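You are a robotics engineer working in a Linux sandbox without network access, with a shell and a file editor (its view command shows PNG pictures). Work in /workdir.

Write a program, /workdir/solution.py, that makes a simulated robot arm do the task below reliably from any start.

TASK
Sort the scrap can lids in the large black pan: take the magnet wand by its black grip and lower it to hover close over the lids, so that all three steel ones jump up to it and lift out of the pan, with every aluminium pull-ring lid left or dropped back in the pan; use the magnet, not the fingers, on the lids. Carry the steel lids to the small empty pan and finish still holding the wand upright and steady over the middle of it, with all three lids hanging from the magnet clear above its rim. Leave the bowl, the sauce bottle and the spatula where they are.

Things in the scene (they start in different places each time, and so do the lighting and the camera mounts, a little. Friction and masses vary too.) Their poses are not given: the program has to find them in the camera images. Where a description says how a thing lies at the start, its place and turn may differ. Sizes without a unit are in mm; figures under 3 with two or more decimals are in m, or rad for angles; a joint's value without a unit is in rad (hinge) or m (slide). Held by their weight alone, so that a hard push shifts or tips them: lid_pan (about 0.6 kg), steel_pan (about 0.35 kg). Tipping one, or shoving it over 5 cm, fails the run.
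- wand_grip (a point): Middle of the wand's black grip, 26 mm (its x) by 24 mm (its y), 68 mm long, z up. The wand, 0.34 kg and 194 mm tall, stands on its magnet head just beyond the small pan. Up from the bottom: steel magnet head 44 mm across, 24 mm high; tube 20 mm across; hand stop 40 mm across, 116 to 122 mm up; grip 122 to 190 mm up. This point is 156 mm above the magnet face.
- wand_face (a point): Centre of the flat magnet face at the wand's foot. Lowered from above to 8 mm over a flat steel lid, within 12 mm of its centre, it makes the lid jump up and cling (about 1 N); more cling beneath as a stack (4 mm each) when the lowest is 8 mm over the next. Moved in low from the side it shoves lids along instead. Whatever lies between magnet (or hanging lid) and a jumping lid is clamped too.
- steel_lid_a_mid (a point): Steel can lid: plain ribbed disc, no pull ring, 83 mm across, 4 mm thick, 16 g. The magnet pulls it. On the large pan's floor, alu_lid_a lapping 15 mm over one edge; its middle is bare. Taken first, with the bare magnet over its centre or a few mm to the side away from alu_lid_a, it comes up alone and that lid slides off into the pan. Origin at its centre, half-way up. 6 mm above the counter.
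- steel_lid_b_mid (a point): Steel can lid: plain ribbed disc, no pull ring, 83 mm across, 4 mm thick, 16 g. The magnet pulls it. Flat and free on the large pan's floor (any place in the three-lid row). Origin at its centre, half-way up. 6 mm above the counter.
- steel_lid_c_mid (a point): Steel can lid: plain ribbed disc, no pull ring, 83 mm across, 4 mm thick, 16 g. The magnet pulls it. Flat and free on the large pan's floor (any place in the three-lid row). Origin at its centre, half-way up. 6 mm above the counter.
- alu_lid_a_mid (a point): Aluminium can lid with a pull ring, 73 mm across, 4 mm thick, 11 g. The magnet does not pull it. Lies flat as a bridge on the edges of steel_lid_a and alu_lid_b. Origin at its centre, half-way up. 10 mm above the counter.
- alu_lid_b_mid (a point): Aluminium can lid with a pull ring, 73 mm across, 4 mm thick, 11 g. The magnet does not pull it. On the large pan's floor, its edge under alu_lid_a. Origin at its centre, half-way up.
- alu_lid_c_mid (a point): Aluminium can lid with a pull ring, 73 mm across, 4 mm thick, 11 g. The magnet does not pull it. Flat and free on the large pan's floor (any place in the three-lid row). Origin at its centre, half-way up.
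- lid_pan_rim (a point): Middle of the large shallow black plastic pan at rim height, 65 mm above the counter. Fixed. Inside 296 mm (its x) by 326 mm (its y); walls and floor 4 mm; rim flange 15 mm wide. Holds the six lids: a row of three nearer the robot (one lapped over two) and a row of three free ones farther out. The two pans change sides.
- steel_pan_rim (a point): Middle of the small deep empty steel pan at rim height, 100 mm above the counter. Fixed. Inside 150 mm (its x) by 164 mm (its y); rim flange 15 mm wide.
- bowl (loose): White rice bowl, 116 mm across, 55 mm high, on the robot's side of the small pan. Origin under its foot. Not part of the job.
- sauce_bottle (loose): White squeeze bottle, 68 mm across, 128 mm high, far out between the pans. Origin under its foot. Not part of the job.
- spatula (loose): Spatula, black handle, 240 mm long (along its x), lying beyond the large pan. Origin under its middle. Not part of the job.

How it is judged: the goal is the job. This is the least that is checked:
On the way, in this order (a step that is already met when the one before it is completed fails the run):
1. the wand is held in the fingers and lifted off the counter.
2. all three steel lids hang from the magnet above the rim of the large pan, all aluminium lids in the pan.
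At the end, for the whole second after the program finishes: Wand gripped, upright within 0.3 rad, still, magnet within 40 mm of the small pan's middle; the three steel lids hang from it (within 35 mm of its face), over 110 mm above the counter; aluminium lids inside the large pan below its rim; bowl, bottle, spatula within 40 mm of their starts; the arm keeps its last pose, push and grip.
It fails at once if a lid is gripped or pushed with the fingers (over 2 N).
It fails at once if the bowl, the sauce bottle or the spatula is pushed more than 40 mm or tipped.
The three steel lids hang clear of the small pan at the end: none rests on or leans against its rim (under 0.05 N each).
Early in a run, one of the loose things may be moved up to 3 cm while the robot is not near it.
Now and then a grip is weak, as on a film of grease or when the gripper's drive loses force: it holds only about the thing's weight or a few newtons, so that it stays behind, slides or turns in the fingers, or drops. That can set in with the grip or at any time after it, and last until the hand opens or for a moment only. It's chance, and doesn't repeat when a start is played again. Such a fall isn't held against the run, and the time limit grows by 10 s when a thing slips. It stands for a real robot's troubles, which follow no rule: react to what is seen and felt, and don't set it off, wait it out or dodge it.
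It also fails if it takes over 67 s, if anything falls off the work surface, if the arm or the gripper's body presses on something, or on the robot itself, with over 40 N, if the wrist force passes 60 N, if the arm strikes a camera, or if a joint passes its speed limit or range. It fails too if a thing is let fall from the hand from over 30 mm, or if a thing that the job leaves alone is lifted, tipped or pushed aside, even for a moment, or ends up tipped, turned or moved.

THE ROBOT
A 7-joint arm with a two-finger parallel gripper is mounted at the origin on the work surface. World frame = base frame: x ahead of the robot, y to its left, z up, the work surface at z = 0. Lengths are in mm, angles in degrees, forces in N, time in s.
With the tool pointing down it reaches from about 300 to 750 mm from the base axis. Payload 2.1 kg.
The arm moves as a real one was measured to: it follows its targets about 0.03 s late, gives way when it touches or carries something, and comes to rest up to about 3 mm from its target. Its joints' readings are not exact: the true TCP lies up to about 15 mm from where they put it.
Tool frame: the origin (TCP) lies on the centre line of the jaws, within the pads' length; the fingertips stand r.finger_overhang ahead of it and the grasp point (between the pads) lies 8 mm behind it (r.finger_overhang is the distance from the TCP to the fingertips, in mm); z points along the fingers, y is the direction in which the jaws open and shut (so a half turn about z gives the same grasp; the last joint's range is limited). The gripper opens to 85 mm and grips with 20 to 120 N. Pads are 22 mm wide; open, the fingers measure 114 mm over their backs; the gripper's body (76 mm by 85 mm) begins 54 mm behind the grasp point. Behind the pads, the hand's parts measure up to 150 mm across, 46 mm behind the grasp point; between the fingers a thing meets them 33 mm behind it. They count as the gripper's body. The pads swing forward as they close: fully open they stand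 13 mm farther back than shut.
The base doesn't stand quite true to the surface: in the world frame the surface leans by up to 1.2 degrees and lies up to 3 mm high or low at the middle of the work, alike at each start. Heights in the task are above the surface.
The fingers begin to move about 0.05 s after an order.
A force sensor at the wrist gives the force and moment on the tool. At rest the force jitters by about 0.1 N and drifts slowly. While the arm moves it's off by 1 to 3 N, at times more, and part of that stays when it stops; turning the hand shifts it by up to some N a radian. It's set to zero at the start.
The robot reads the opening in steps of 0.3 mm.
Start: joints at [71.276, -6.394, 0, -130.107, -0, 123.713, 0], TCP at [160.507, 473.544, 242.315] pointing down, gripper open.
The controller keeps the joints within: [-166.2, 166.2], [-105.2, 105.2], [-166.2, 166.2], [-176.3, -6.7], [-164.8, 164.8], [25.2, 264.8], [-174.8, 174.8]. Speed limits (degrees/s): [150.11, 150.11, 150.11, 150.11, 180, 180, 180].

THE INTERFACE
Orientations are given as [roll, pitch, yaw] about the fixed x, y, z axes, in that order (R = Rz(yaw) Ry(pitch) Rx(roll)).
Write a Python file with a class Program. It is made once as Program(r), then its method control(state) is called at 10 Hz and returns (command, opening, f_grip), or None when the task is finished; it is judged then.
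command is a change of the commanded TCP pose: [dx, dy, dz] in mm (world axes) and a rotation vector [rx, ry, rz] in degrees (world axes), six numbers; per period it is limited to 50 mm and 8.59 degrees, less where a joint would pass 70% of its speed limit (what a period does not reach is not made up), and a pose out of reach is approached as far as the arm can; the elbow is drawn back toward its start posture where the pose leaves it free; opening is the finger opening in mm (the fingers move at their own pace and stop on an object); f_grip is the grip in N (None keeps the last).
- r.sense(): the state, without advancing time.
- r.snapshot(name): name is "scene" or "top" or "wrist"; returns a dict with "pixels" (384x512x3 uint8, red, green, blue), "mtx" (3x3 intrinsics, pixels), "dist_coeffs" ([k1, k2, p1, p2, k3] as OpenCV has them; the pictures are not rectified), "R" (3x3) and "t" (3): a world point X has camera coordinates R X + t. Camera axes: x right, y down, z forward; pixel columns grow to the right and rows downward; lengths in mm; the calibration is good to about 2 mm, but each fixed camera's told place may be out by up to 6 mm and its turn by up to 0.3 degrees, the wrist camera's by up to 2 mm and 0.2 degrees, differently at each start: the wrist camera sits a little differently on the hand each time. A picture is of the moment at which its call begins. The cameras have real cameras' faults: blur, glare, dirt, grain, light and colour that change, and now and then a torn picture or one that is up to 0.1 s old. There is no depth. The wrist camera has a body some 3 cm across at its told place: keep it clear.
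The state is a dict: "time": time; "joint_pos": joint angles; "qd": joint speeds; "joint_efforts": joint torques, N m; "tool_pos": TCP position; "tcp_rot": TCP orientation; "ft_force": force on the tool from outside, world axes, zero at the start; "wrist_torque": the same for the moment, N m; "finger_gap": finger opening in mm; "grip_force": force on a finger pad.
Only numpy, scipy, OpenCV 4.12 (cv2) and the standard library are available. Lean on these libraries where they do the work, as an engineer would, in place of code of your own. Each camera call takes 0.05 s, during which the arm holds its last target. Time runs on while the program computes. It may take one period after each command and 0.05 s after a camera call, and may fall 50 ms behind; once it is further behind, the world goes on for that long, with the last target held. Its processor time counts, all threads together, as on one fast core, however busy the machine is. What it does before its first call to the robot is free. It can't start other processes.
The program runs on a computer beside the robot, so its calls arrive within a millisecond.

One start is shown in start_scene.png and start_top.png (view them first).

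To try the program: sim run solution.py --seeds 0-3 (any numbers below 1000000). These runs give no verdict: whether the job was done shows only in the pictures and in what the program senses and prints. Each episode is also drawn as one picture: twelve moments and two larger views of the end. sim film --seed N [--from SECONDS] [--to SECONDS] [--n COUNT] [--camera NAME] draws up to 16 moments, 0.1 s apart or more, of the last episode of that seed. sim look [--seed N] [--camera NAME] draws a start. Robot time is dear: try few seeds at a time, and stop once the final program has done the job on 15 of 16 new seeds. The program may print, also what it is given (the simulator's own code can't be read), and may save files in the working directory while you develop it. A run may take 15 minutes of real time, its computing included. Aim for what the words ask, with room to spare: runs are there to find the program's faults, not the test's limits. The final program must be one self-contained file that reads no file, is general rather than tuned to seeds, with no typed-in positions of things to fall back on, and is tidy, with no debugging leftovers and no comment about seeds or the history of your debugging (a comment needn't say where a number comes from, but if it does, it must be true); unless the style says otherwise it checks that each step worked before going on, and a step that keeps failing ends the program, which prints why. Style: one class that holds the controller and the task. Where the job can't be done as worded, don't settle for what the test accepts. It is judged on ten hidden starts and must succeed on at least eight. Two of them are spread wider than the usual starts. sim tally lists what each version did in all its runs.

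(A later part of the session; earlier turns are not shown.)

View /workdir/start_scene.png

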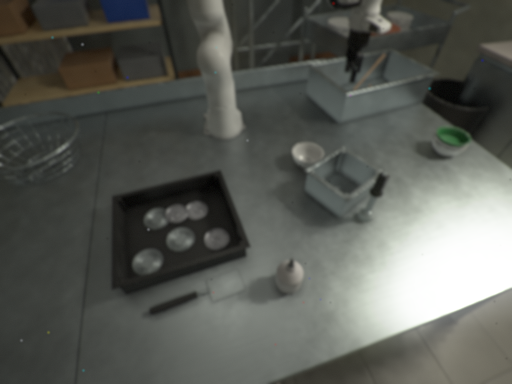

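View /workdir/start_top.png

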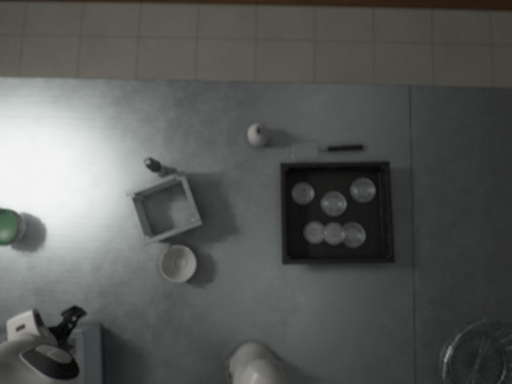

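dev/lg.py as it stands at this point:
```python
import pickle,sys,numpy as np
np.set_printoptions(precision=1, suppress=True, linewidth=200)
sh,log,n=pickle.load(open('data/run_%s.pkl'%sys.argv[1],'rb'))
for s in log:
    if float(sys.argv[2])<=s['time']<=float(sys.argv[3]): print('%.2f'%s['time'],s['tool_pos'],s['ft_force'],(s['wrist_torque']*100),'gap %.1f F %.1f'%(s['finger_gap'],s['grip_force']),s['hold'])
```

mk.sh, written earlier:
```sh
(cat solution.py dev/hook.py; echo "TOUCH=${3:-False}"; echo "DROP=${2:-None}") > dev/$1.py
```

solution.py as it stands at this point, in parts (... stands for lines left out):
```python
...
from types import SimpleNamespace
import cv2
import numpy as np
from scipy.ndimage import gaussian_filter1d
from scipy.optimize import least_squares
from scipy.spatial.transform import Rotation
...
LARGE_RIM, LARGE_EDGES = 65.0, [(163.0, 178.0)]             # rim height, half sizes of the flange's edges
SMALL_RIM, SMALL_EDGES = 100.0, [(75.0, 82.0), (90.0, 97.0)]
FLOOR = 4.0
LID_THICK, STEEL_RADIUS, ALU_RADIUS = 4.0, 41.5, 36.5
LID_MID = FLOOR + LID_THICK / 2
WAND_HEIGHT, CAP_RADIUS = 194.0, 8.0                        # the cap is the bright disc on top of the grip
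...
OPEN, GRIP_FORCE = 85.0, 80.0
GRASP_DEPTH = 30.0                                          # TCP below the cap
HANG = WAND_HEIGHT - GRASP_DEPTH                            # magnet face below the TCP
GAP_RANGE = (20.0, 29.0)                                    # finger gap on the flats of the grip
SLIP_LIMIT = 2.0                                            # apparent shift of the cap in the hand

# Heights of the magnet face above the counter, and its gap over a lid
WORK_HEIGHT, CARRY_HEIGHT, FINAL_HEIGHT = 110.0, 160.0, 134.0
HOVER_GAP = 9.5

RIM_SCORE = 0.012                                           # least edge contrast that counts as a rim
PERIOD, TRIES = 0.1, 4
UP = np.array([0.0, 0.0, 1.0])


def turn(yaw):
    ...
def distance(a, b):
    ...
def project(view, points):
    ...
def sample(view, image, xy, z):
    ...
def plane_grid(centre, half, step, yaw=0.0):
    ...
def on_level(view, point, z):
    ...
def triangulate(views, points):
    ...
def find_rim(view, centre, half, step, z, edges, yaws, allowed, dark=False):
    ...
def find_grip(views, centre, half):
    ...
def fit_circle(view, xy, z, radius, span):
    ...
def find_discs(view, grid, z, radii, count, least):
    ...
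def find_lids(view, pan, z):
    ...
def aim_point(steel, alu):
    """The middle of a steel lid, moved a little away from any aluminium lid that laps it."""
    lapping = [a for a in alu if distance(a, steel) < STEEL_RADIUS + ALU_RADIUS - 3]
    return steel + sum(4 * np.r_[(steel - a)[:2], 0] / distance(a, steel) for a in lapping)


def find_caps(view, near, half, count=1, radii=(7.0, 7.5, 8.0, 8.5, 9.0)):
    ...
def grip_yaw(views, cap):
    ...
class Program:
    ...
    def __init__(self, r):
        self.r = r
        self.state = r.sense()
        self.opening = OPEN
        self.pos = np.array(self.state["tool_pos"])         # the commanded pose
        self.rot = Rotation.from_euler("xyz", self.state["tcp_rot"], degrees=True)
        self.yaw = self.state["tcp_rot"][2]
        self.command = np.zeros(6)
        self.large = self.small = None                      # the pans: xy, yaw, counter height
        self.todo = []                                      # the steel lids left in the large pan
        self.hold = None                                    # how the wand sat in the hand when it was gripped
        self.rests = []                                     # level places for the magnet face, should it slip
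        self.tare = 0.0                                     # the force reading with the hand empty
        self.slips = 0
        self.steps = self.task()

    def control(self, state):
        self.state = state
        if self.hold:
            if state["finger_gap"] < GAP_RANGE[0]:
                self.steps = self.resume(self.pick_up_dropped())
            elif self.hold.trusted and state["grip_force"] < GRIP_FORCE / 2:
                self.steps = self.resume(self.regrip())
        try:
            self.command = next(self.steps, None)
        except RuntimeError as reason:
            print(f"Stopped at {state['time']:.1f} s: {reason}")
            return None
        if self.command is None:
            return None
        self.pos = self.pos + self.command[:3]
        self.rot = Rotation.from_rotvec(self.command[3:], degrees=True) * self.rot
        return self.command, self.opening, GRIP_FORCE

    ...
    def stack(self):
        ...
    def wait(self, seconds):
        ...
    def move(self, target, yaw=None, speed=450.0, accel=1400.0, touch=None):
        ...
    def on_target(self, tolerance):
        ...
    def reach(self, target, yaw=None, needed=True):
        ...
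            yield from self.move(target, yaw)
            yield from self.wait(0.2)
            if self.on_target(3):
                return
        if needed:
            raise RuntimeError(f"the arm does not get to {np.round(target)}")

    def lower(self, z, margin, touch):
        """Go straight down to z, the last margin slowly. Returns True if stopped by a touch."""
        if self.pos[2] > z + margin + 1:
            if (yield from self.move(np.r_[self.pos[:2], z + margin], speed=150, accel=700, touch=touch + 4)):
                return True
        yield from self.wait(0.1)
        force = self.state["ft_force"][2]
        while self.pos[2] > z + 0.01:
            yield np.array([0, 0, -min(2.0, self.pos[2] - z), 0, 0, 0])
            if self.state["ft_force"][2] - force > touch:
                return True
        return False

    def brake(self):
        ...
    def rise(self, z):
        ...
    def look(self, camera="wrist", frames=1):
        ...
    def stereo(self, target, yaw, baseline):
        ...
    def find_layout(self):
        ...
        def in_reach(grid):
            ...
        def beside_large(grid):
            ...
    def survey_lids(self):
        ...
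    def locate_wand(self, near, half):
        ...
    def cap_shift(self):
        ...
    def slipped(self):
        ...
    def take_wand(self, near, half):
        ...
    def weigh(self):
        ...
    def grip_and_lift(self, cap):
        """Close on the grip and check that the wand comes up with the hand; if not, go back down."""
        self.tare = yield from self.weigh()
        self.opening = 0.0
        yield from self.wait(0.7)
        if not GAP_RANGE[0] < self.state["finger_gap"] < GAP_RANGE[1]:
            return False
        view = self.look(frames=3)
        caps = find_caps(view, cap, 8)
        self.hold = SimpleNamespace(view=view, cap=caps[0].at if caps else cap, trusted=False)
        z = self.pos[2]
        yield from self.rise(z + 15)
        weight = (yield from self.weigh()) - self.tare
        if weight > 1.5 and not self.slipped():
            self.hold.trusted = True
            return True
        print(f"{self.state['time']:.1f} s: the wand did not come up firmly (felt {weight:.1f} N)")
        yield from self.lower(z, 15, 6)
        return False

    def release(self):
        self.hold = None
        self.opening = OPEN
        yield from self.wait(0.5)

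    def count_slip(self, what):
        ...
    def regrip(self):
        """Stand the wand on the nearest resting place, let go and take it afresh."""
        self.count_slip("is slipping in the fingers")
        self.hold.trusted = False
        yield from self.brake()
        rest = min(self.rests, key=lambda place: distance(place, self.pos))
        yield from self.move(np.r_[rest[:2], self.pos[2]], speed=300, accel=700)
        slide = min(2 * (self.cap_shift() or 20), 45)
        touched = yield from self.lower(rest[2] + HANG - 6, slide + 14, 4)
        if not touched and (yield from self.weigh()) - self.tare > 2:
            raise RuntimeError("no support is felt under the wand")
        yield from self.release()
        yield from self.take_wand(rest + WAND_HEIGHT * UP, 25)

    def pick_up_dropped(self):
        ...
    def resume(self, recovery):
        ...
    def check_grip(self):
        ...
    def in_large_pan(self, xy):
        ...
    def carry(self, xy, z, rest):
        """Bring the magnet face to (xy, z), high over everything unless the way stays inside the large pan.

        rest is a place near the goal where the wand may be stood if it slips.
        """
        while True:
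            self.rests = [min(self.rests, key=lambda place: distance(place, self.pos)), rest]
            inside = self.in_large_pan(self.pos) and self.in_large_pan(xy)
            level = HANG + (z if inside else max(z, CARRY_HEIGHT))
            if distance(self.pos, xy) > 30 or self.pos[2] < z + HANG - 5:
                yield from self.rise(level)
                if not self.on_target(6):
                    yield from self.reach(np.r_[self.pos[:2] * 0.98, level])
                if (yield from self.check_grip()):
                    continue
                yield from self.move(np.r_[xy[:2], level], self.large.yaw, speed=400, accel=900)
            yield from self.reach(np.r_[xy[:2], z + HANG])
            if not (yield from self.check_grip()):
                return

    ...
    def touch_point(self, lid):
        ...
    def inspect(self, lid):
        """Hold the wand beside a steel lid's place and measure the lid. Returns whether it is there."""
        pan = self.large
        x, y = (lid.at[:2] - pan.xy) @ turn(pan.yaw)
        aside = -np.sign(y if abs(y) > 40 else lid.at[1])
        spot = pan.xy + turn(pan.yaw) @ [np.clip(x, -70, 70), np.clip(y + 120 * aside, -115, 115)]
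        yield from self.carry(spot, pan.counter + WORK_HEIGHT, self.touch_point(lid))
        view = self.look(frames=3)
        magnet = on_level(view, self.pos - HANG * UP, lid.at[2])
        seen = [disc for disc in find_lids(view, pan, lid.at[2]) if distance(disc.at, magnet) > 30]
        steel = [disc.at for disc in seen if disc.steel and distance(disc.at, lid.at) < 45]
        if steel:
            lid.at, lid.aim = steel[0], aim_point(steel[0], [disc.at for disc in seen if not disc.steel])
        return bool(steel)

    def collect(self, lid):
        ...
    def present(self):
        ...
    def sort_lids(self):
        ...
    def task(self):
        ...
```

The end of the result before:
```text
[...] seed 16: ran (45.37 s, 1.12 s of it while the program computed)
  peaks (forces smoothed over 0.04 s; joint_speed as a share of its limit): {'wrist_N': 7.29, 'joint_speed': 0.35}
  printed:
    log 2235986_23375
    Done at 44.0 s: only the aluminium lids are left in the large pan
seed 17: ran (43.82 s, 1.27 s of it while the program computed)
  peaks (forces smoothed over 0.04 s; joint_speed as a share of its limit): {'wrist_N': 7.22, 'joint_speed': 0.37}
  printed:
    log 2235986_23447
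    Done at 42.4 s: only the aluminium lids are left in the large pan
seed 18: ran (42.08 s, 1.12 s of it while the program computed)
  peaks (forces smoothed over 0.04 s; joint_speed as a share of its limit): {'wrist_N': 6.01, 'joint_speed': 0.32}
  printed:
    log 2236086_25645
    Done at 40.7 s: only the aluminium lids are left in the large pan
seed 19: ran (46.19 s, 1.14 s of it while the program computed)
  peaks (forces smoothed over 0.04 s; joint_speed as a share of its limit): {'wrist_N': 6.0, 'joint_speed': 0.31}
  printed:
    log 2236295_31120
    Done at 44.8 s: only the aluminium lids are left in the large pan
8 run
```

```bash
cd /workdir; grep -E "^(1[5-9]|2[0-9]|3[0-5])\." data/run_2235277_4718.txt | grep -v "^[0-9.]* find_discs \[[^]]*\] r[5-9]\.[0-9] s"|cut -c1-220; python3 dev/lg.py 2235277_4718 17.6 19; python3 dev/lg.py 2235277_4718 22.1 22.9;  python3 dev/lg.py 2235277_4718 26.3 27.1; python3 dev/lg.py 2235277_4718 30.2 32; echo; grep -E "^(3[0-9])\." data/run_2235277_4717.txt | grep -v "^[0-9.]* find_discs \[[^]]*\] r[5-9]\.[0-9] s"|cut -c1-220; python3 dev/lg.py 2235277_4717 33.6 35.2; echo; python3 dev/lg.py 2235277_4722 16.5 18.2; sim film --seed 9 --from 17.7 --to 19.2 --n 16 --camera wrist
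```

```text
16.1 find_discs [440.3 223.5] r37.4 s0.68 | [443.3 160.7] r42.1 s0.67 | [593.5 130.1] r42.1 s0.65 | [626.4 336. ] r33.9 s0.60 | [436.5 287.2] r37.1 s0.53 | [571.7 222.8] r34.5 s0.51
18.3 lower to 181.3: touched True at 227.7
20.1 find_discs [440.5 224.1] r37.3 s0.72 | [444.5 155.8] r42.0 s0.70 | [593.  129.9] r42.0 s0.65 | [628.1 336.9] r33.8 s0.61 | [436.7 287.7] r37.1 s0.54 | [570.9 222.9] r34.5 s0.52
22.4 lower to 181.3: touched True at 227.8
24.3 find_discs [445.2 150.2] r42.1 s0.73 | [440.5 224.1] r37.4 s0.66 | [592.8 130. ] r41.9 s0.66 | [630.  330.9] r34.1 s0.60 | [436.2 287.7] r37.1 s0.55 | [574.9 228.7] r40.7 s0.51 | [573.3 200.8] r34.7 s0.38
26.6 lower to 181.3: touched True at 227.9
28.4 find_discs [445.9 144.1] r42.1 s0.79 | [593.1 130. ] r41.9 s0.64 | [630.  324.3] r34.2 s0.60 | [440.1 224.4] r37.2 s0.59 | [575.7 229.4] r41.5 s0.57 | [436.2 287.8] r36.9 s0.56 | [572.4 191.8] r39.2 s0.37
31.8 lower to 181.3: touched False at 180.9
34.3 find_discs [593.3 130.2] r42.2 s0.58 | [631.1 319.2] r33.7 s0.58 | [574.9 228.5] r40.7 s0.54 | [440.3 224.5] r37.2 s0.48 | [437.2 286.4] r38.4 s0.46 | [578.2 188.2] r34.4 s0.39
17.65 [443.2 157.2 271.8] [-1.  -1.  -2.8] [ 4.2 -6.1  2.2] gap 23.2 F 78.5 True
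17.80 [443.2 157.2 271.7] [-1.  -0.8 -2.7] [ 5.2 -6.8  1.5] gap 23.2 F 78.5 True
17.90 [442.8 157.1 270.4] [-1.1 -0.9 -2.6] [ 6.  -7.4  2.8] gap 23.2 F 78.5 True
18.00 [442.2 156.8 265.5] [-0.6 -1.2 -2.2] [ 3.8 -4.1  2.2] gap 23.2 F 78.5 True
18.10 [442.  156.7 255.6] [-1.5 -1.1 -2.7] [ 5.  -5.6  2.2] gap 23.2 F 78.5 True
18.20 [442.2 156.8 242.1] [-1.4 -0.9 -2.7] [ 4.7 -5.5  2.7] gap 23.2 F 78.5 True
18.30 [442.2 156.8 227.7] [-2.8 -2.3 10.6] [-32.5  39.9   3.7] gap 23.2 F 80.9 True
18.40 [443.2 157.2 221.1] [-0.8 -0.8 -5.2] [ 15.3 -13.7   2.8] gap 23.2 F 78.6 True
18.50 [444.2 157.4 227.1] [-1.  -0.8 -4.5] [  4.  -11.3   1.7] gap 23.2 F 78.5 True
18.60 [444.5 157.5 241.6] [-0.6 -0.7 -3.9] [ 2.8 -8.2  2.8] gap 23.2 F 78.5 True
18.70 [444.  157.4 258.5] [-0.4 -1.1 -2.8] [ 3.6 -5.8  2.7] gap 23.2 F 78.5 True
18.80 [443.5 157.3 270.4] [-1.1 -1.2 -1.8] [ 2.9 -4.6  1.8] gap 23.2 F 78.5 True
18.90 [443.3 157.1 273.5] [-1.  -0.8 -2.5] [ 4.5 -9.2  2.5] gap 23.2 F 78.5 True
22.14 [443.4 152.  265.5] [-1.2 -1.1 -2.2] [ 4.2 -5.1  2. ] gap 23.2 F 78.6 True
22.24 [443.2 151.8 255.6] [-1.3 -1.  -2.8] [ 4.6 -5.   2.6] gap 23.2 F 78.6 True
22.34 [443.4 151.9 242.1] [-2.  -0.7 -2.8] [ 5.4 -6.   2.7] gap 23.2 F 78.6 True
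22.44 [443.5 151.8 227.8] [-1.8 -2.2 11.6] [16.  48.   3.2] gap 23.2 F 81.4 True
22.54 [444.6 152.4 221.7] [-0.9 -1.  -4.5] [-0.2  2.1  4.3] gap 23.2 F 78.8 True
22.64 [445.3 152.5 227.1] [-1.1 -0.9 -4.9] [ 2.1 -6.8  2.9] gap 23.2 F 78.7 True
22.74 [445.7 152.6 241.4] [-0.5 -1.  -3.7] [ 4.1 -9.1  2.3] gap 23.2 F 78.7 True
22.84 [445.2 152.5 258.5] [-1.4 -1.6 -1.8] [ 5.7 -4.9  3. ] gap 23.2 F 78.7 True
26.38 [444.  146.  255.6] [-0.8 -1.1 -2.9] [ 5.2 -5.3  2.3] gap 23.2 F 78.8 True
26.48 [444.2 146.  242.1] [-0.7 -0.8 -2.5] [ 5.8 -7.2  2.7] gap 23.2 F 78.8 True
26.58 [444.4 145.9 227.9] [-3.  -1.9 17.2] [38.4 69.9  4. ] gap 23.2 F 82.6 True
26.68 [445.6 146.8 222.3] [-0.8 -1.5 -4.6] [-17.2 -15.6   3.2] gap 23.2 F 79.0 True
26.78 [446.  146.6 227.1] [-1.4 -1.2 -5.2] [ 3.2 -4.9  2. ] gap 23.2 F 79.2 True
26.88 [446.5 146.8 241.1] [-0.2 -0.4 -3.5] [ 4.2 -8.7  2.7] gap 23.2 F 79.2 True
26.98 [446.1 146.8 258.4] [-1.2 -0.7 -1.9] [ 5.3 -6.6  2.3] gap 23.2 F 79.2 True
27.08 [445.5 146.5 270.6] [-0.4 -1.5 -1.9] [ 4.4 -4.4  2.6] gap 23.2 F 79.2 True
30.23 [445.6 144.5 271.7] [-1.  -0.8 -2.9] [ 5.1 -6.1  1.8] gap 23.2 F 79.2 True
30.32 [445.3 144.4 270.4] [-0.6 -0.6 -2.9] [ 5.5 -6.6  2.4] gap 23.2 F 79.2 True
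30.43 [444.6 144.1 265.5] [-1.  -1.6 -2. ] [ 5.  -5.3  1.8] gap 23.2 F 79.2 True
30.52 [444.5 143.9 255.6] [-1.4 -1.1 -2.3] [ 5.3 -4.1  1.9] gap 23.2 F 79.2 True
30.62 [444.7 143.9 242.1] [-0.4 -0.7 -3. ] [ 5.5 -6.9  3. ] gap 23.2 F 79.2 True
30.73 [444.8 143.7 227.7] [-0.6 -0.7 -3.1] [ 6.4 -5.6  2.9] gap 23.2 F 79.2 True
30.82 [445.3 144.1 215.6] [-0.4 -0.7  0.5] [ 5.6 -4.   2.7] gap 23.2 F 79.6 True
30.93 [445.2 143.9 204.8] [-0.2 -1.2 -1.3] [ 5.7 -8.8  1.4] gap 23.2 F 79.6 True
31.02 [444.9 143.6 194.9] [-1.1 -0.7 -2.9] [ 4.1 -3.8  1.7] gap 23.2 F 79.5 True
31.12 [445.1 143.8 189.8] [-1.2 -1.2 -3.4] [5.8 2.3 2.3] gap 23.2 F 79.5 True
31.23 [445.3 143.9 189.4] [-1.1 -0.7 -3.2] [ 5.9 -7.9  3.2] gap 23.2 F 79.4 True
31.32 [445.3 143.9 189.4] [-1.2 -0.7 -3.2] [ 5.9 -8.5  3.3] gap 23.2 F 79.4 True
31.43 [445.2 143.8 189.2] [-1.5 -0.8 -2.4] [ 6.2 -5.7  2.9] gap 23.2 F 79.4 True
31.52 [445.1 143.8 187.9] [-1.3 -0.8 -2.3] [ 5.6 -7.2  3.4] gap 23.2 F 79.4 True
31.62 [445.  143.8 185.3] [-1.  -0.6 -3. ] [ 5.2 -5.3  3.2] gap 23.2 F 79.4 True
31.73 [445.  143.8 182.8] [-1.2 -0.8 -3.2] [ 5.1 -4.1  2.8] gap 23.2 F 79.4 True
31.82 [445.  143.8 180.9] [-1.3 -1.  -3.1] [ 5.6 -4.9  2. ] gap 23.2 F 79.4 True
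31.93 [445.  143.8 179.8] [-1.  -0.9 -3.7] [ 5.4 -5.7  2.9] gap 23.2 F 79.4 True

30.8 find_discs [ 633.9 -107.7] r41.4 s0.60 | [ 495.8 -177.8] r37.0 s0.51 | [ 500.7 -129.5] r35.8 s0.43 | [ 637.3 -201.6] r37.9 s0.43 | [ 670.5 -100. ] r39.9 s0.38 | [ 668.6 -240.3] r34.2 s0.35
32.1 find_discs [ 634.2 -106.8] r41.8 s0.86 | [ 494.8 -177. ] r37.5 s0.51 | [ 499.3 -128.6] r36.5 s0.42 | [ 637.  -191.6] r32.3 s0.35 | [680.  -80.4] r43.0 s0.35
34.3 lower to 187.4: touched True at 221.7
36.3 find_discs [ 494.7 -176.6] r37.6 s0.52 | [ 500.  -128.4] r36.1 s0.42 | [689.  -76.1] r35.0 s0.36
33.74 [ 630.3 -108.8  274.7] [ 0.   0.7 -4.1] [-3.5 -8.4  2.8] gap 25.2 F 80.8 True
33.84 [ 629.9 -108.9  273. ] [ 0.1  0.3 -3.1] [-2.4 -9.9  1.4] gap 25.2 F 80.8 True
33.94 [ 629.1 -108.8  267.2] [-0.5  0.1 -2.6] [-0.6 -7.3  1.9] gap 25.2 F 80.8 True
34.04 [ 628.9 -108.6  255.7] [-0.5  0.5 -3.7] [ 0.1 -7.5  1.7] gap 25.2 F 80.8 True
34.14 [ 629.2 -108.7  240.5] [-0.4  1.2 -3.4] [ -2.2 -10.7   2.1] gap 25.2 F 80.8 True
34.24 [ 631.5 -109.3  231.9] [ 3.6 -0.4  0.9] [ -52.8 -161.6    1.4] gap 25.2 F 80.9 True
34.34 [ 630.2 -109.1  221.7] [-0.1  0.8  2.3] [  3.7 -22.2   0.7] gap 25.2 F 81.3 True
34.44 [ 628.7 -108.6  206.4] [-0.9  0.8 -6.6] [2.8 3.1 1.1] gap 25.2 F 81.3 True
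34.54 [ 631.  -109.1  209.8] [ 0.1  0.7 -7.5] [ -5.2 -18.4   1.8] gap 25.2 F 80.9 True
34.64 [ 631.8 -109.5  227.8] [ 0.6  0.6 -4.5] [ -4.6 -17.5   1.4] gap 25.2 F 80.9 True
34.74 [ 630.1 -109.4  248. ] [-0.   0.1 -2.7] [-1.1  1.3  2. ] gap 25.2 F 80.9 True
34.84 [ 629.9 -109.2  263.8] [ 0.2  0.  -3.4] [ 0.2 -5.1  1.4] gap 25.2 F 80.9 True
34.94 [ 630.3 -109.3  273.3] [-0.3  0.4 -3. ] [  0.3 -10.2   0. ] gap 25.2 F 80.9 True
35.04 [ 630.3 -109.4  276. ] [-0.3  0.7 -3.6] [-2.8 -9.2  3. ] gap 25.2 F 80.9 True
35.19 [ 629.6 -109.8  275. ] [-0.3  0.8 -4.7] [ 5.8 -3.  -0.3] gap 25.2 F 80.9 True

16.51 [ 456.4 -142.8  320.7] [ 1.2  1.5 -3.3] [ 2.9 -9.4 -3. ] gap 25.2 F 80.0 True
16.61 [ 455.5 -142.8  314. ] [ 1.   1.4 -1.7] [ 1.4 -5.5 -4. ] gap 25.2 F 80.0 True
16.71 [ 454.6 -142.9  295.7] [ 1.4  0.9 -2.7] [-0.2 -1.5 -3.5] gap 25.2 F 80.0 True
16.81 [ 455.  -142.9  274.6] [ 1.4  1.1 -6.2] [ 2.2 -1.9 -3.1] gap 25.2 F 80.0 True
16.91 [ 456.2 -143.   266. ] [ 1.8  0.9 -6.3] [ 2.3 -7.5 -2.6] gap 25.2 F 80.0 True
17.01 [ 457.3 -143.3  269.7] [ 1.5  1.  -3.6] [ -0.1 -12.5  -3.4] gap 25.2 F 79.9 True
17.11 [ 456.7 -143.4  272.4] [ 0.9  1.  -3.5] [ 1.4 -4.3 -3.6] gap 25.2 F 79.9 True
17.55 [ 455.5 -143.4  271.4] [ 1.2  1.2 -3.8] [ 3.8 -7.6 -3.2] gap 25.2 F 79.9 True
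17.65 [ 454.9 -147.7  271.7] [ 0.8  2.5 -2.5] [20.6 -3.4 -2.5] gap 25.8 F 29.1 True
17.75 [ 454.2 -156.4  271.4] [ 0.9 -0.7 -3.7] [-14.8  -1.4  -3.1] gap 24.9 F 82.1 True
17.85 [ 454.4 -160.5  271.1] [ 0.3  0.1 -3.9] [-12.8  -3.7  -2.5] gap 24.9 F 82.2 True
17.95 [ 454.8 -160.   271.2] [ 0.8  1.1 -3.8] [ 2.9 -5.1 -3.5] gap 24.9 F 82.2 True
18.05 [ 454.7 -161.6  271.4] [ 1.2  2.2 -3.4] [23.  -7.6 -3.7] gap 24.9 F 82.2 True
18.15 [ 453.7 -171.   271.5] [ 1.4  2.1 -3.6] [19.8 -5.3 -2.3] gap 24.9 F 82.2 True
picture: /workdir/pics/part_3_9.png
```

```bash
cd /workdir; python3 - <<'E'
s=open('solution.py').read()
def rep(a,b):
    global s
    assert s.count(a)==1,a
    s=s.replace(a,b)
def between(a,b,new):
    global s
    i=s.index(a); j=s.index(b,i) if b else len(s)
    s=s[:i]+new+s[j:]
between("    def lower(","    def brake",'''    def creep(self, z, speed, touch):
        """Go straight down to z at a steady speed. Stops, returning True, if the upward force grows by touch."""
        force = self.state["ft_force"][2]
        while self.pos[2] > z + 0.01:
            yield np.array([0, 0, -min(speed * PERIOD, self.pos[2] - z), 0, 0, 0])
            if self.state["ft_force"][2] - force > touch:
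                return True
        return False

    def lower(self, z, margin, touch):
        """Go straight down to z, feeling for a touch over the last margin. Returns True if stopped by one.

        An off-centre lid is drawn under the magnet from DRAW_HEIGHT down, which jolts a fast wand.
        """
        top = z + max(DRAW_HEIGHT, margin)
        if self.pos[2] > top + 1 and (yield from self.move(np.r_[self.pos[:2], top], speed=150, accel=800, touch=8)):
            return True
        return (yield from self.creep(z + margin, 35, 12)) or (yield from self.creep(z, 20, touch))

''')
rep("HOVER_GAP = 9.5\n","HOVER_GAP, DRAW_HEIGHT = 9.5, 55.0\n")
rep("[disc.at for disc in seen if not disc.steel]","[disc.at for disc in seen if disc.radius < ALU_RADIUS + 2.5]")
rep('''            lid.at, lid.aim = steel[0], aim_point(steel[0], [disc.at for disc in seen if disc.radius < ALU_RADIUS + 2.5])
''','''            alu = [disc.at for disc in seen if disc.score > 0.45 and abs(disc.radius - ALU_RADIUS) < 2.5]
            lid.at, lid.aim = steel[0], aim_point(steel[0], alu)
''')
open('solution.py','w').write(s)
E
sh dev/mk.sh t; sim run dev/t.py --seeds 9-9 | grep -v drawn | tee /tmp/o; n=$(grep " log " /tmp/o | awk '{print $2}'); python3 dev/lg.py $n 17.5 21.5
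```

```text
seed 9: ran (44.7 s, 1.05 s of it while the program computed)
  peaks (forces smoothed over 0.04 s; joint_speed as a share of its limit): {'wrist_N': 6.1, 'joint_speed': 0.36}
  printed:
    log 2237580_18054
    Done at 43.4 s: only the aluminium lids are left in the large pan
1 run
17.52 [443.1 157.4 271.2] [-0.9 -0.8 -2.9] [ 5.3 -5.3  1.9] gap 23.2 F 78.5 True
17.62 [443.2 157.1 271.2] [-1.  -0.9 -3. ] [ 4.1 -6.   2.1] gap 23.2 F 78.5 True
17.77 [443.1 157.1 270.9] [-0.9 -1.  -2.4] [ 5.6 -7.3  1.6] gap 23.2 F 78.5 True
17.87 [442.5 157.  267.9] [-0.9 -0.7 -2.4] [ 5.2 -6.2  2.5] gap 23.2 F 78.5 True
17.97 [441.9 156.7 258.5] [-0.9 -0.6 -1.9] [ 3.5 -3.8  1.9] gap 23.2 F 78.5 True
18.07 [442.  156.7 244.9] [-0.7 -1.3 -3.9] [ 5.2 -5.7  2.3] gap 23.2 F 78.5 True
18.17 [442.6 156.9 234.8] [-1.7 -0.8 -4.6] [ 4.4 -5.8  2.3] gap 23.2 F 78.5 True
18.27 [442.9 157.  232.5] [-1.  -1.1 -3.1] [ 4.4 -5.9  2.7] gap 23.2 F 78.5 True
18.37 [443.  157.1 232.6] [-0.9 -0.9 -2.6] [  5.7 -10.4   2.8] gap 23.2 F 78.5 True
18.47 [442.3 156.8 230. ] [-1.2 -1.1 -2.5] [ 3.2 -4.8  1.4] gap 23.2 F 78.5 True
18.57 [442.7 157.2 226.6] [-0.3 -0.4 -2.5] [ 19.3 -36.6   2.2] gap 23.2 F 78.4 True
18.67 [442.7 156.9 222.9] [-1.  -1.7 -1.6] [-28.3 -11.4   3.8] gap 23.2 F 78.6 True
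18.77 [443.  156.8 220.1] [-1.3 -1.2  1.1] [0.  6.3 2. ] gap 23.2 F 79.2 True
18.87 [443.1 157.  217.4] [-1.1 -0.5  1. ] [ 4.7 -4.3  2.3] gap 23.2 F 79.2 True
18.97 [442.9 157.1 213.2] [-0.7 -0.5  0.1] [ 4.4 -8.3  2.6] gap 23.2 F 79.1 True
19.07 [442.8 156.9 208.7] [-0.8 -1.4 -1.3] [ 4.2 -6.3  2.6] gap 23.2 F 79.1 True
19.17 [442.8 156.9 205. ] [-1.3 -1.2 -1.5] [ 3.4 -4.6  2. ] gap 23.2 F 79.1 True
19.27 [442.7 156.9 201.7] [-0.9 -0.9 -1.7] [ 3.4 -5.1  2.5] gap 23.2 F 79.0 True
19.37 [442.6 156.9 198.1] [-1.  -1.  -1.8] [ 4.5 -5.   2.4] gap 23.2 F 79.0 True
19.47 [442.5 156.9 194.3] [-0.8 -0.8 -1.9] [ 4.1 -3.9  2.9] gap 23.2 F 79.0 True
19.57 [442.5 156.9 190.8] [-1.1 -1.3 -2.6] [ 4.2 -3.8  3.1] gap 23.2 F 79.0 True
19.67 [442.5 156.9 188.3] [-1.1 -0.9 -2.7] [ 3.5 -3.1  2.3] gap 23.2 F 78.9 True
19.77 [442.5 156.9 186.7] [-1.  -1.  -2.5] [ 4.4 -3.8  2.2] gap 23.2 F 78.9 True
19.87 [442.4 156.8 184.9] [-1.2 -0.8 -2.6] [ 2.8 -4.2  3.6] gap 23.2 F 78.9 True
19.97 [442.4 156.8 182.7] [-1.2 -0.8 -2.8] [ 4.6 -5.4  2.1] gap 23.2 F 78.9 True
20.07 [442.4 156.8 180.5] [-0.9 -0.9 -3.3] [ 4.5 -4.6  2.6] gap 23.2 F 78.9 True
20.17 [442.5 156.8 179.2] [-0.9 -0.9 -3.8] [ 3.3 -6.3  2.4] gap 23.2 F 78.8 True
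20.27 [442.5 156.9 179.2] [-1.  -0.9 -3.3] [ 4.7 -5.7  3.3] gap 23.2 F 78.8 True
20.37 [442.5 156.9 179.2] [-1.1 -0.9 -3.4] [ 5.3 -6.8  2.7] gap 23.2 F 78.8 True
20.47 [442.6 156.9 179.3] [-1.1 -1.  -3.4] [ 3.4 -4.3  2.4] gap 23.2 F 78.8 True
20.57 [443.6 157.3 181.6] [-0.8 -0.7 -4.6] [ 5.  -9.1  1.9] gap 23.2 F 78.8 True
20.67 [444.2 157.4 191. ] [-0.7 -1.  -4.6] [ 4.9 -7.7  3.1] gap 23.2 F 78.8 True
20.77 [444.4 157.5 208.6] [-0.7 -1.5 -4.5] [ 4.7 -8.2  2.6] gap 23.2 F 78.8 True
20.87 [444.1 157.3 229.6] [-0.8  0.4 -2.9] [58.3 -1.4  1. ] gap 23.2 F 80.7 True
20.97 [443.8 157.2 248.4] [-0.8 -1.3 -2.9] [-5.5 -2.6  3.3] gap 23.2 F 81.3 True
21.07 [443.7 157.1 262.4] [-0.8 -0.9 -2.5] [ 2.4 -5.3  2.6] gap 23.2 F 81.3 True
21.17 [443.7 157.1 270.1] [-1.1 -0.7 -2.9] [ 3.9 -6.8  2.9] gap 23.2 F 81.3 True
21.27 [443.6 157.1 271.7] [-1.3 -0.9 -3.5] [ 1.9 -4.1  1.7] gap 23.2 F 81.3 True
21.42 [443.1 157.4 271.3] [-1.  -1.1 -3.4] [ 1.  -8.5  2.4] gap 23.2 F 81.3 True
```

```bash
cd /workdir; sed -i 's/return steel + sum(4 \* /return steel + sum(2.5 * /' solution.py
sh dev/mk.sh d1 "lambda s,st: s.stack==0 and st['tool_pos'][2]>315 and distance(s.pos,s.rests[0])>130"
sh dev/mk.sh d2 "lambda s,st: s.stack==4 and st['tool_pos'][2]>260 and 40<distance(s.pos,s.todo[0].at)<70"
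sh dev/mk.sh d3 "lambda s,st: s.stack==12 and distance(s.pos,s.small.xy)<190"
sh dev/mk.sh d4 "lambda s,st: s.stack==12 and distance(s.pos,s.small.xy)<12"
(sim run dev/d1.py --seeds 5-5; sim run dev/d2.py --seeds 20-20; sim run dev/d3.py --seeds 7-7;  sim run dev/d4.py --seeds 21-21)
```

```text
seed 5: ran (26.13 s, 2.43 s of it while the program computed)
  peaks (forces smoothed over 0.04 s; joint_speed as a share of its limit): {'wrist_N': 4.63, 'joint_speed': 0.46}
  printed:
    log 2238250_22975
    emulated drop at 14.7 [621.3  66.9 324.2]
    14.8 s: the wand is slipping in the fingers
    15.2 s: the wand has dropped
    Stopped at 24.2 s: the wand is not found standing, or does not stay in the fingers
seed 5 drawn, picture: /workdir/pics/film_41_5.png
1 run
seed 20: ran (46.2 s, 2.75 s of it while the program computed)
  peaks (forces smoothed over 0.04 s; joint_speed as a share of its limit): {'wrist_N': 6.33, 'joint_speed': 0.73}
  printed:
    log 2238596_26730
    13.6 s: the wand did not come up firmly (felt -1.5 N)
    emulated drop at 34.2 [ 597.9 -288.   273.6]
    34.3 s: the wand is slipping in the fingers
    34.7 s: the wand has dropped
    Stopped at 44.3 s: the wand is not found standing, or does not stay in the fingers
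seed 20 drawn, picture: /workdir/pics/film_42_20.png
1 run
seed 7: ran (53.35 s, 2.75 s of it while the program computed)
  peaks (forces smoothed over 0.04 s; joint_speed as a share of its limit): {'wrist_N': 6.55, 'joint_speed': 0.38}
  printed:
    log 2239260_32551
    emulated drop at 41.7 [ 523.7 -102.   326.7]
    41.8 s: the wand is slipping in the fingers
    42.2 s: the wand has dropped
    Stopped at 51.4 s: the wand is not found standing, or does not stay in the fingers
seed 7 drawn, picture: /workdir/pics/film_43_7.png
1 run
seed 21: ran (57.13 s, 1.53 s of it while the program computed)
  peaks (forces smoothed over 0.04 s; joint_speed as a share of its limit): {'wrist_N': 6.8, 'joint_speed': 0.41}
  printed:
    log 2240013_6376
    emulated drop at 43.5 [ 552.1 -198.4  326.7]
    43.6 s: the wand is slipping in the fingers
    44.0 s: the wand has dropped
    Done at 55.8 s: only the aluminium lids are left in the large pan
seed 21 drawn, picture: /workdir/pics/film_44_21.png
1 run
```

```bash
cd /workdir; python3 - <<'E'
import cv2,numpy as np
cv2.imwrite('pics/m.png',np.vstack([cv2.imread(f'pics/{f}.png')[675:] for f in ('film_41_5','film_42_20','film_43_7','film_44_21')]))
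E
for n in 2238250_22975 2238596_26730 2239260_32551; do tail -12 data/run_$n.txt | cut -c1-200; echo; done; python3 dev/lg.py 2238596_26730 12 14
```

View /workdir/pics/m.png

```text
24.2 triangulate [613.1 -98.5  59.2] 5.10
24.2 triangulate [553.5  -5.9 426.8] 16.46
24.2 triangulate [556.4 -16.1 459.5] 9.19
24.2 triangulate [562.6  -3.2 420.5] 17.42
24.2 triangulate [575.  -60.2 371.9] 3.56
24.2 triangulate [622.9 -81.9 112.5] 23.55
24.2 triangulate [ 648.3  -99.2 -139.1] 30.24
24.2 triangulate [555.6   1.4 418. ] 21.81
24.2 triangulate [573.5 -57.3 377.5] 4.15
24.2 triangulate [553.  -15.6 464.2] 12.26
24.2 triangulate [614.7 -72.1 153. ] 23.28
24.2 triangulate [556.9  -3.  439.4] 21.18

44.3 triangulate [ 569.3 -297.7  374.6] 13.50
44.3 triangulate [ 557.4 -244.9  257.1] 9.54
44.3 triangulate [ 572.8 -328.4  504.8] 32.48
44.3 triangulate [ 543.  -165.7    9.7] 24.88
44.3 triangulate [ 537.3 -107.1 -203.8] 15.56
44.3 triangulate [ 535.6 -149.3   35.2] 0.19
44.3 triangulate [ 570.8 -293.9  324.6] 11.87
44.3 triangulate [ 544.6 -181.   106.6] 4.96
44.3 triangulate [ 577.7 -375.9  709. ] 29.55
44.3 triangulate [ 576.6 -377.   722.1] 30.11
44.3 triangulate [ 568.8 -298.8  388.1] 14.02
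44.3 triangulate [ 581.4 -276.8   50.4] 0.64

51.4 triangulate [469.7  13.4 777.9] 30.49
51.4 triangulate [458.5  25.4 841.3] 26.07
51.4 triangulate [ 564.5 -145.6   98.6] 0.15
51.4 triangulate [509.  -38.9  95.7] 5.31
51.4 triangulate [ 594.6 -197.4 -122.4] 16.49
51.4 triangulate [459.9  24.  813.9] 25.09
51.4 triangulate [508.  -46.3 394.1] 10.40
51.4 triangulate [ 585.  -181.6  -32.4] 24.80
51.4 triangulate [468.4  16.  777. ] 28.94
51.4 triangulate [ 582.  -176.4   11.3] 3.61
51.4 triangulate [468.1  16.6 766. ] 27.81
51.4 triangulate [ 600.6 -208.4  -73.6] 9.15

12.08 [581.3 209.9 164.9] [ 1.6 -0.7  0.1] [ 3.2 -6.3  3.4] gap 85.1 F 0.0 False
12.18 [581.3 209.9 164.9] [ 1.6 -0.9 -0. ] [ 3.  -6.3  4.1] gap 79.5 F 0.0 False
12.28 [581.3 209.9 164.9] [ 1.6 -0.8 -0.1] [ 2.2 -5.   4. ] gap 65.8 F 0.0 False
12.38 [581.3 209.9 164.9] [ 1.7 -0.9  0.1] [ 3.2 -6.3  3.8] gap 51.2 F 0.0 False
12.48 [581.3 209.9 164.9] [ 1.5 -0.8 -0.1] [ 2.7 -5.2  3.5] gap 35.6 F 0.0 False
12.58 [581.5 210.2 165.4] [ 1.8 -0.8 -2. ] [ -2.5 -12.4   4.4] gap 23.2 F 77.8 False
12.68 [581.3 210.3 165.1] [ 1.9 -0.2  2.2] [11.9 -3.6  4. ] gap 23.2 F 78.4 False
12.78 [581.3 210.3 165.1] [ 1.8 -0.2 -0.4] [12.2 -4.7  3.7] gap 23.2 F 79.4 False
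13.03 [581.2 210.2 165. ] [ 1.5 -0.3 -1.6] [12.5 -4.6  3.7] gap 23.8 F 16.7 True
13.13 [581.9 210.3 167.3] [ 1.  -0.1 -2.9] [ 3.1 -3.   3.7] gap 23.8 F 16.4 True
13.23 [582.1 210.3 174.9] [ 1.8 -0.5 -0.9] [ 3.8 -7.1  4.5] gap 23.8 F 12.5 True
13.33 [581.7 210.2 181.6] [ 1.6 -0.4  0.4] [ 6.  -6.8  4.2] gap 23.8 F 10.7 True
13.43 [581.4 210.2 181.9] [ 2.2 -0.2  1.6] [ 13.3 -13.3   4.7] gap 23.8 F 16.3 True
13.53 [581.3 210.2 181.5] [2.  0.1 1.5] [ 13.2 -12.    3.9] gap 23.8 F 16.5 True
13.63 [581.3 210.2 181.5] [1.9 0.2 1.4] [ 12.9 -11.4   3.4] gap 23.8 F 16.5 True
13.73 [581.2 210.2 181.1] [ 2.  -0.2  1.9] [13.1 -9.   5.1] gap 23.8 F 16.7 True
13.83 [581.1 210.2 178.9] [1.9 0.2 1.7] [12.7 -4.5  3.7] gap 23.8 F 18.1 True
13.93 [581.2 210.3 176.2] [ 1.6 -0.   1.7] [12.8 -2.8  4.1] gap 23.8 F 19.9 True
```

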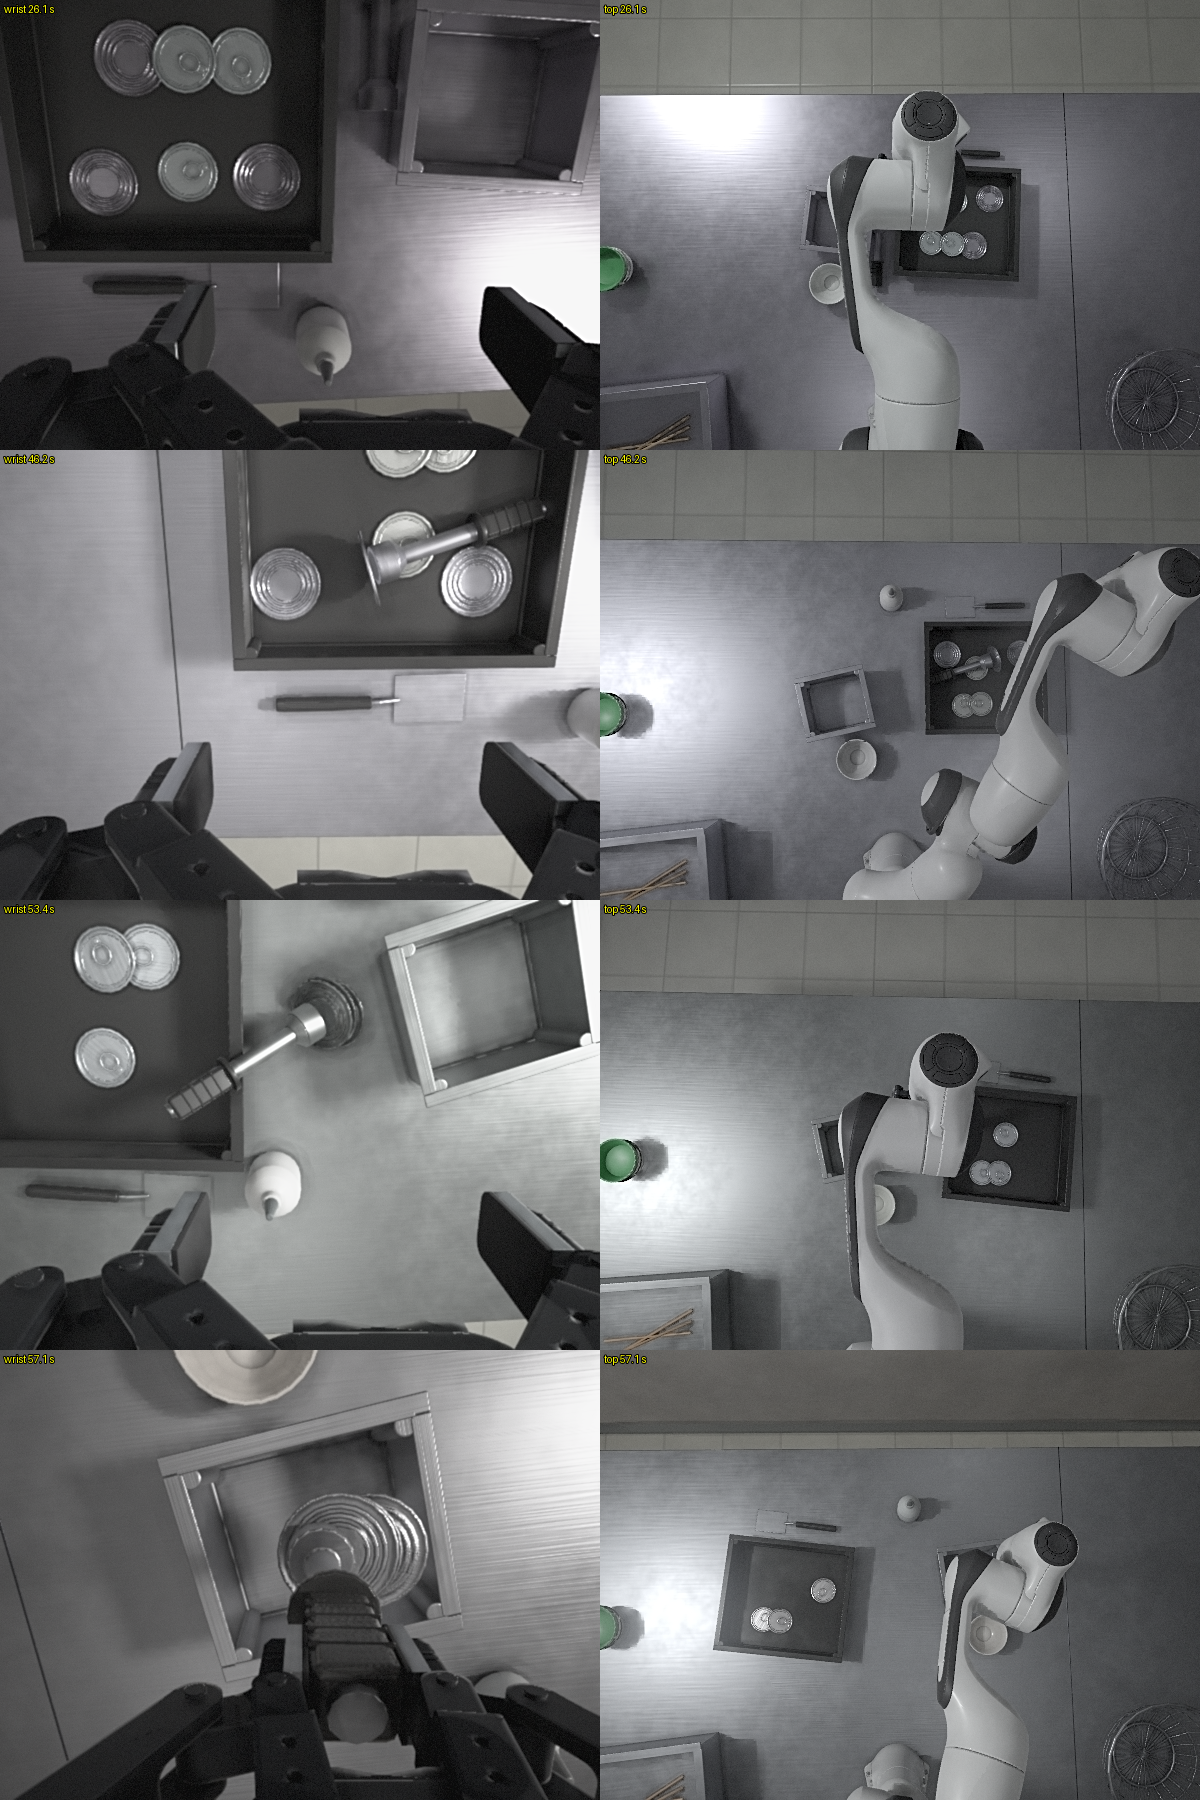

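```bash
cd /workdir; python3 - <<'E'
s=open('solution.py').read()
def rep(a,b):
    global s
    assert s.count(a)==1,a
    s=s.replace(a,b)
def between(a,b,new):
    global s
    i=s.index(a); j=s.index(b,i) if b else len(s)
    s=s[:i]+new+s[j:]
between("        if self.hold:\n","        try:",'''        if self.hold:
            self.watch_grip()
''')
rep('''    @property
''','''    def watch_grip(self):
        """Break off the task if the wand has dropped or the grip has lost its force.

        A sideways move is left to run out, since braking would spin a sliding wand and topple it.
        """
        if self.state["finger_gap"] < GAP_RANGE[0]:
            self.steps = self.resume(self.pick_up_dropped())
        elif self.state["grip_force"] > GRIP_FORCE / 2:
            self.hold.landing = self.pos[:2] + 2 * self.command[:2]
        elif self.hold.trusted and np.linalg.norm(self.command[:2]) < 2:
            self.steps = self.resume(self.regrip())

    @property
''')
rep("trusted=False)","landing=cap[:2], trusted=False)")
rep('''        self.hold = None
        near = np.r_[(self.pos - 2 * self.command[:3])[:2], WAND_HEIGHT + FLOOR + self.stack]
''','''        near = np.r_[self.hold.landing, WAND_HEIGHT + FLOOR + self.stack]
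        self.hold = None
''')
rep("self.large.yaw, speed=400, accel=900)","self.large.yaw, speed=350, accel=700)")
rep("speed=300, accel=700)\n        slide","speed=300, accel=600)\n        slide")
open('solution.py','w').write(s)
E
sh dev/mk.sh d1 "lambda s,st: s.stack==0 and st['tool_pos'][2]>315 and distance(s.pos,s.rests[0])>130"
sh dev/mk.sh d2 "lambda s,st: s.stack==4 and st['tool_pos'][2]>260 and 40<distance(s.pos,s.todo[0].at)<70"
sh dev/mk.sh d3 "lambda s,st: s.stack==12 and distance(s.pos,s.small.xy)<190"
(sim run dev/d1.py --seeds 5-5; sim run dev/d2.py --seeds 20-20; sim run dev/d3.py --seeds 7-7) | tee /tmp/o; python3 - <<'E'
import cv2,numpy as np,re
cv2.imwrite('/workdir/pics/m.png',np.vstack([cv2.imread(f)[675:] for f in re.findall(r'picture: (\S+)',open('/tmp/o').read())]))
E
```

View /workdir/pics/m.png

```text
seed 5: ran (57.48 s, 1.58 s of it while the program computed)
  peaks (forces smoothed over 0.04 s; joint_speed as a share of its limit): {'wrist_N': 5.97, 'joint_speed': 0.46}
  printed:
    log 2241212_13103
    emulated drop at 14.6 [637.2  89.2 323.8]
    15.1 s: the wand has dropped
    Done at 56.1 s: only the aluminium lids are left in the large pan
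seed 5 drawn, picture: /workdir/pics/film_45_5.png
1 run
seed 20: ran (39.43 s, 2.77 s of it while the program computed)
  peaks (forces smoothed over 0.04 s; joint_speed as a share of its limit): {'wrist_N': 6.32, 'joint_speed': 0.73}
  printed:
    log 2241988_19379
    emulated drop at 27.5 [ 598.5 -292.8  272.7]
    28.0 s: the wand has dropped
    Stopped at 37.5 s: the wand is not found standing, or does not stay in the fingers
seed 20 drawn, picture: /workdir/pics/film_46_20.png
1 run
seed 7: ran (57.72 s, 1.37 s of it while the program computed)
  peaks (forces smoothed over 0.04 s; joint_speed as a share of its limit): {'wrist_N': 6.61, 'joint_speed': 0.34}
  printed:
    log 2242607_24371
    emulated drop at 43.0 [520.7 -83.7 323. ]
    43.5 s: the wand has dropped
    Done at 56.4 s: only the aluminium lids are left in the large pan
seed 7 drawn, picture: /workdir/pics/film_47_7.png
1 run
```

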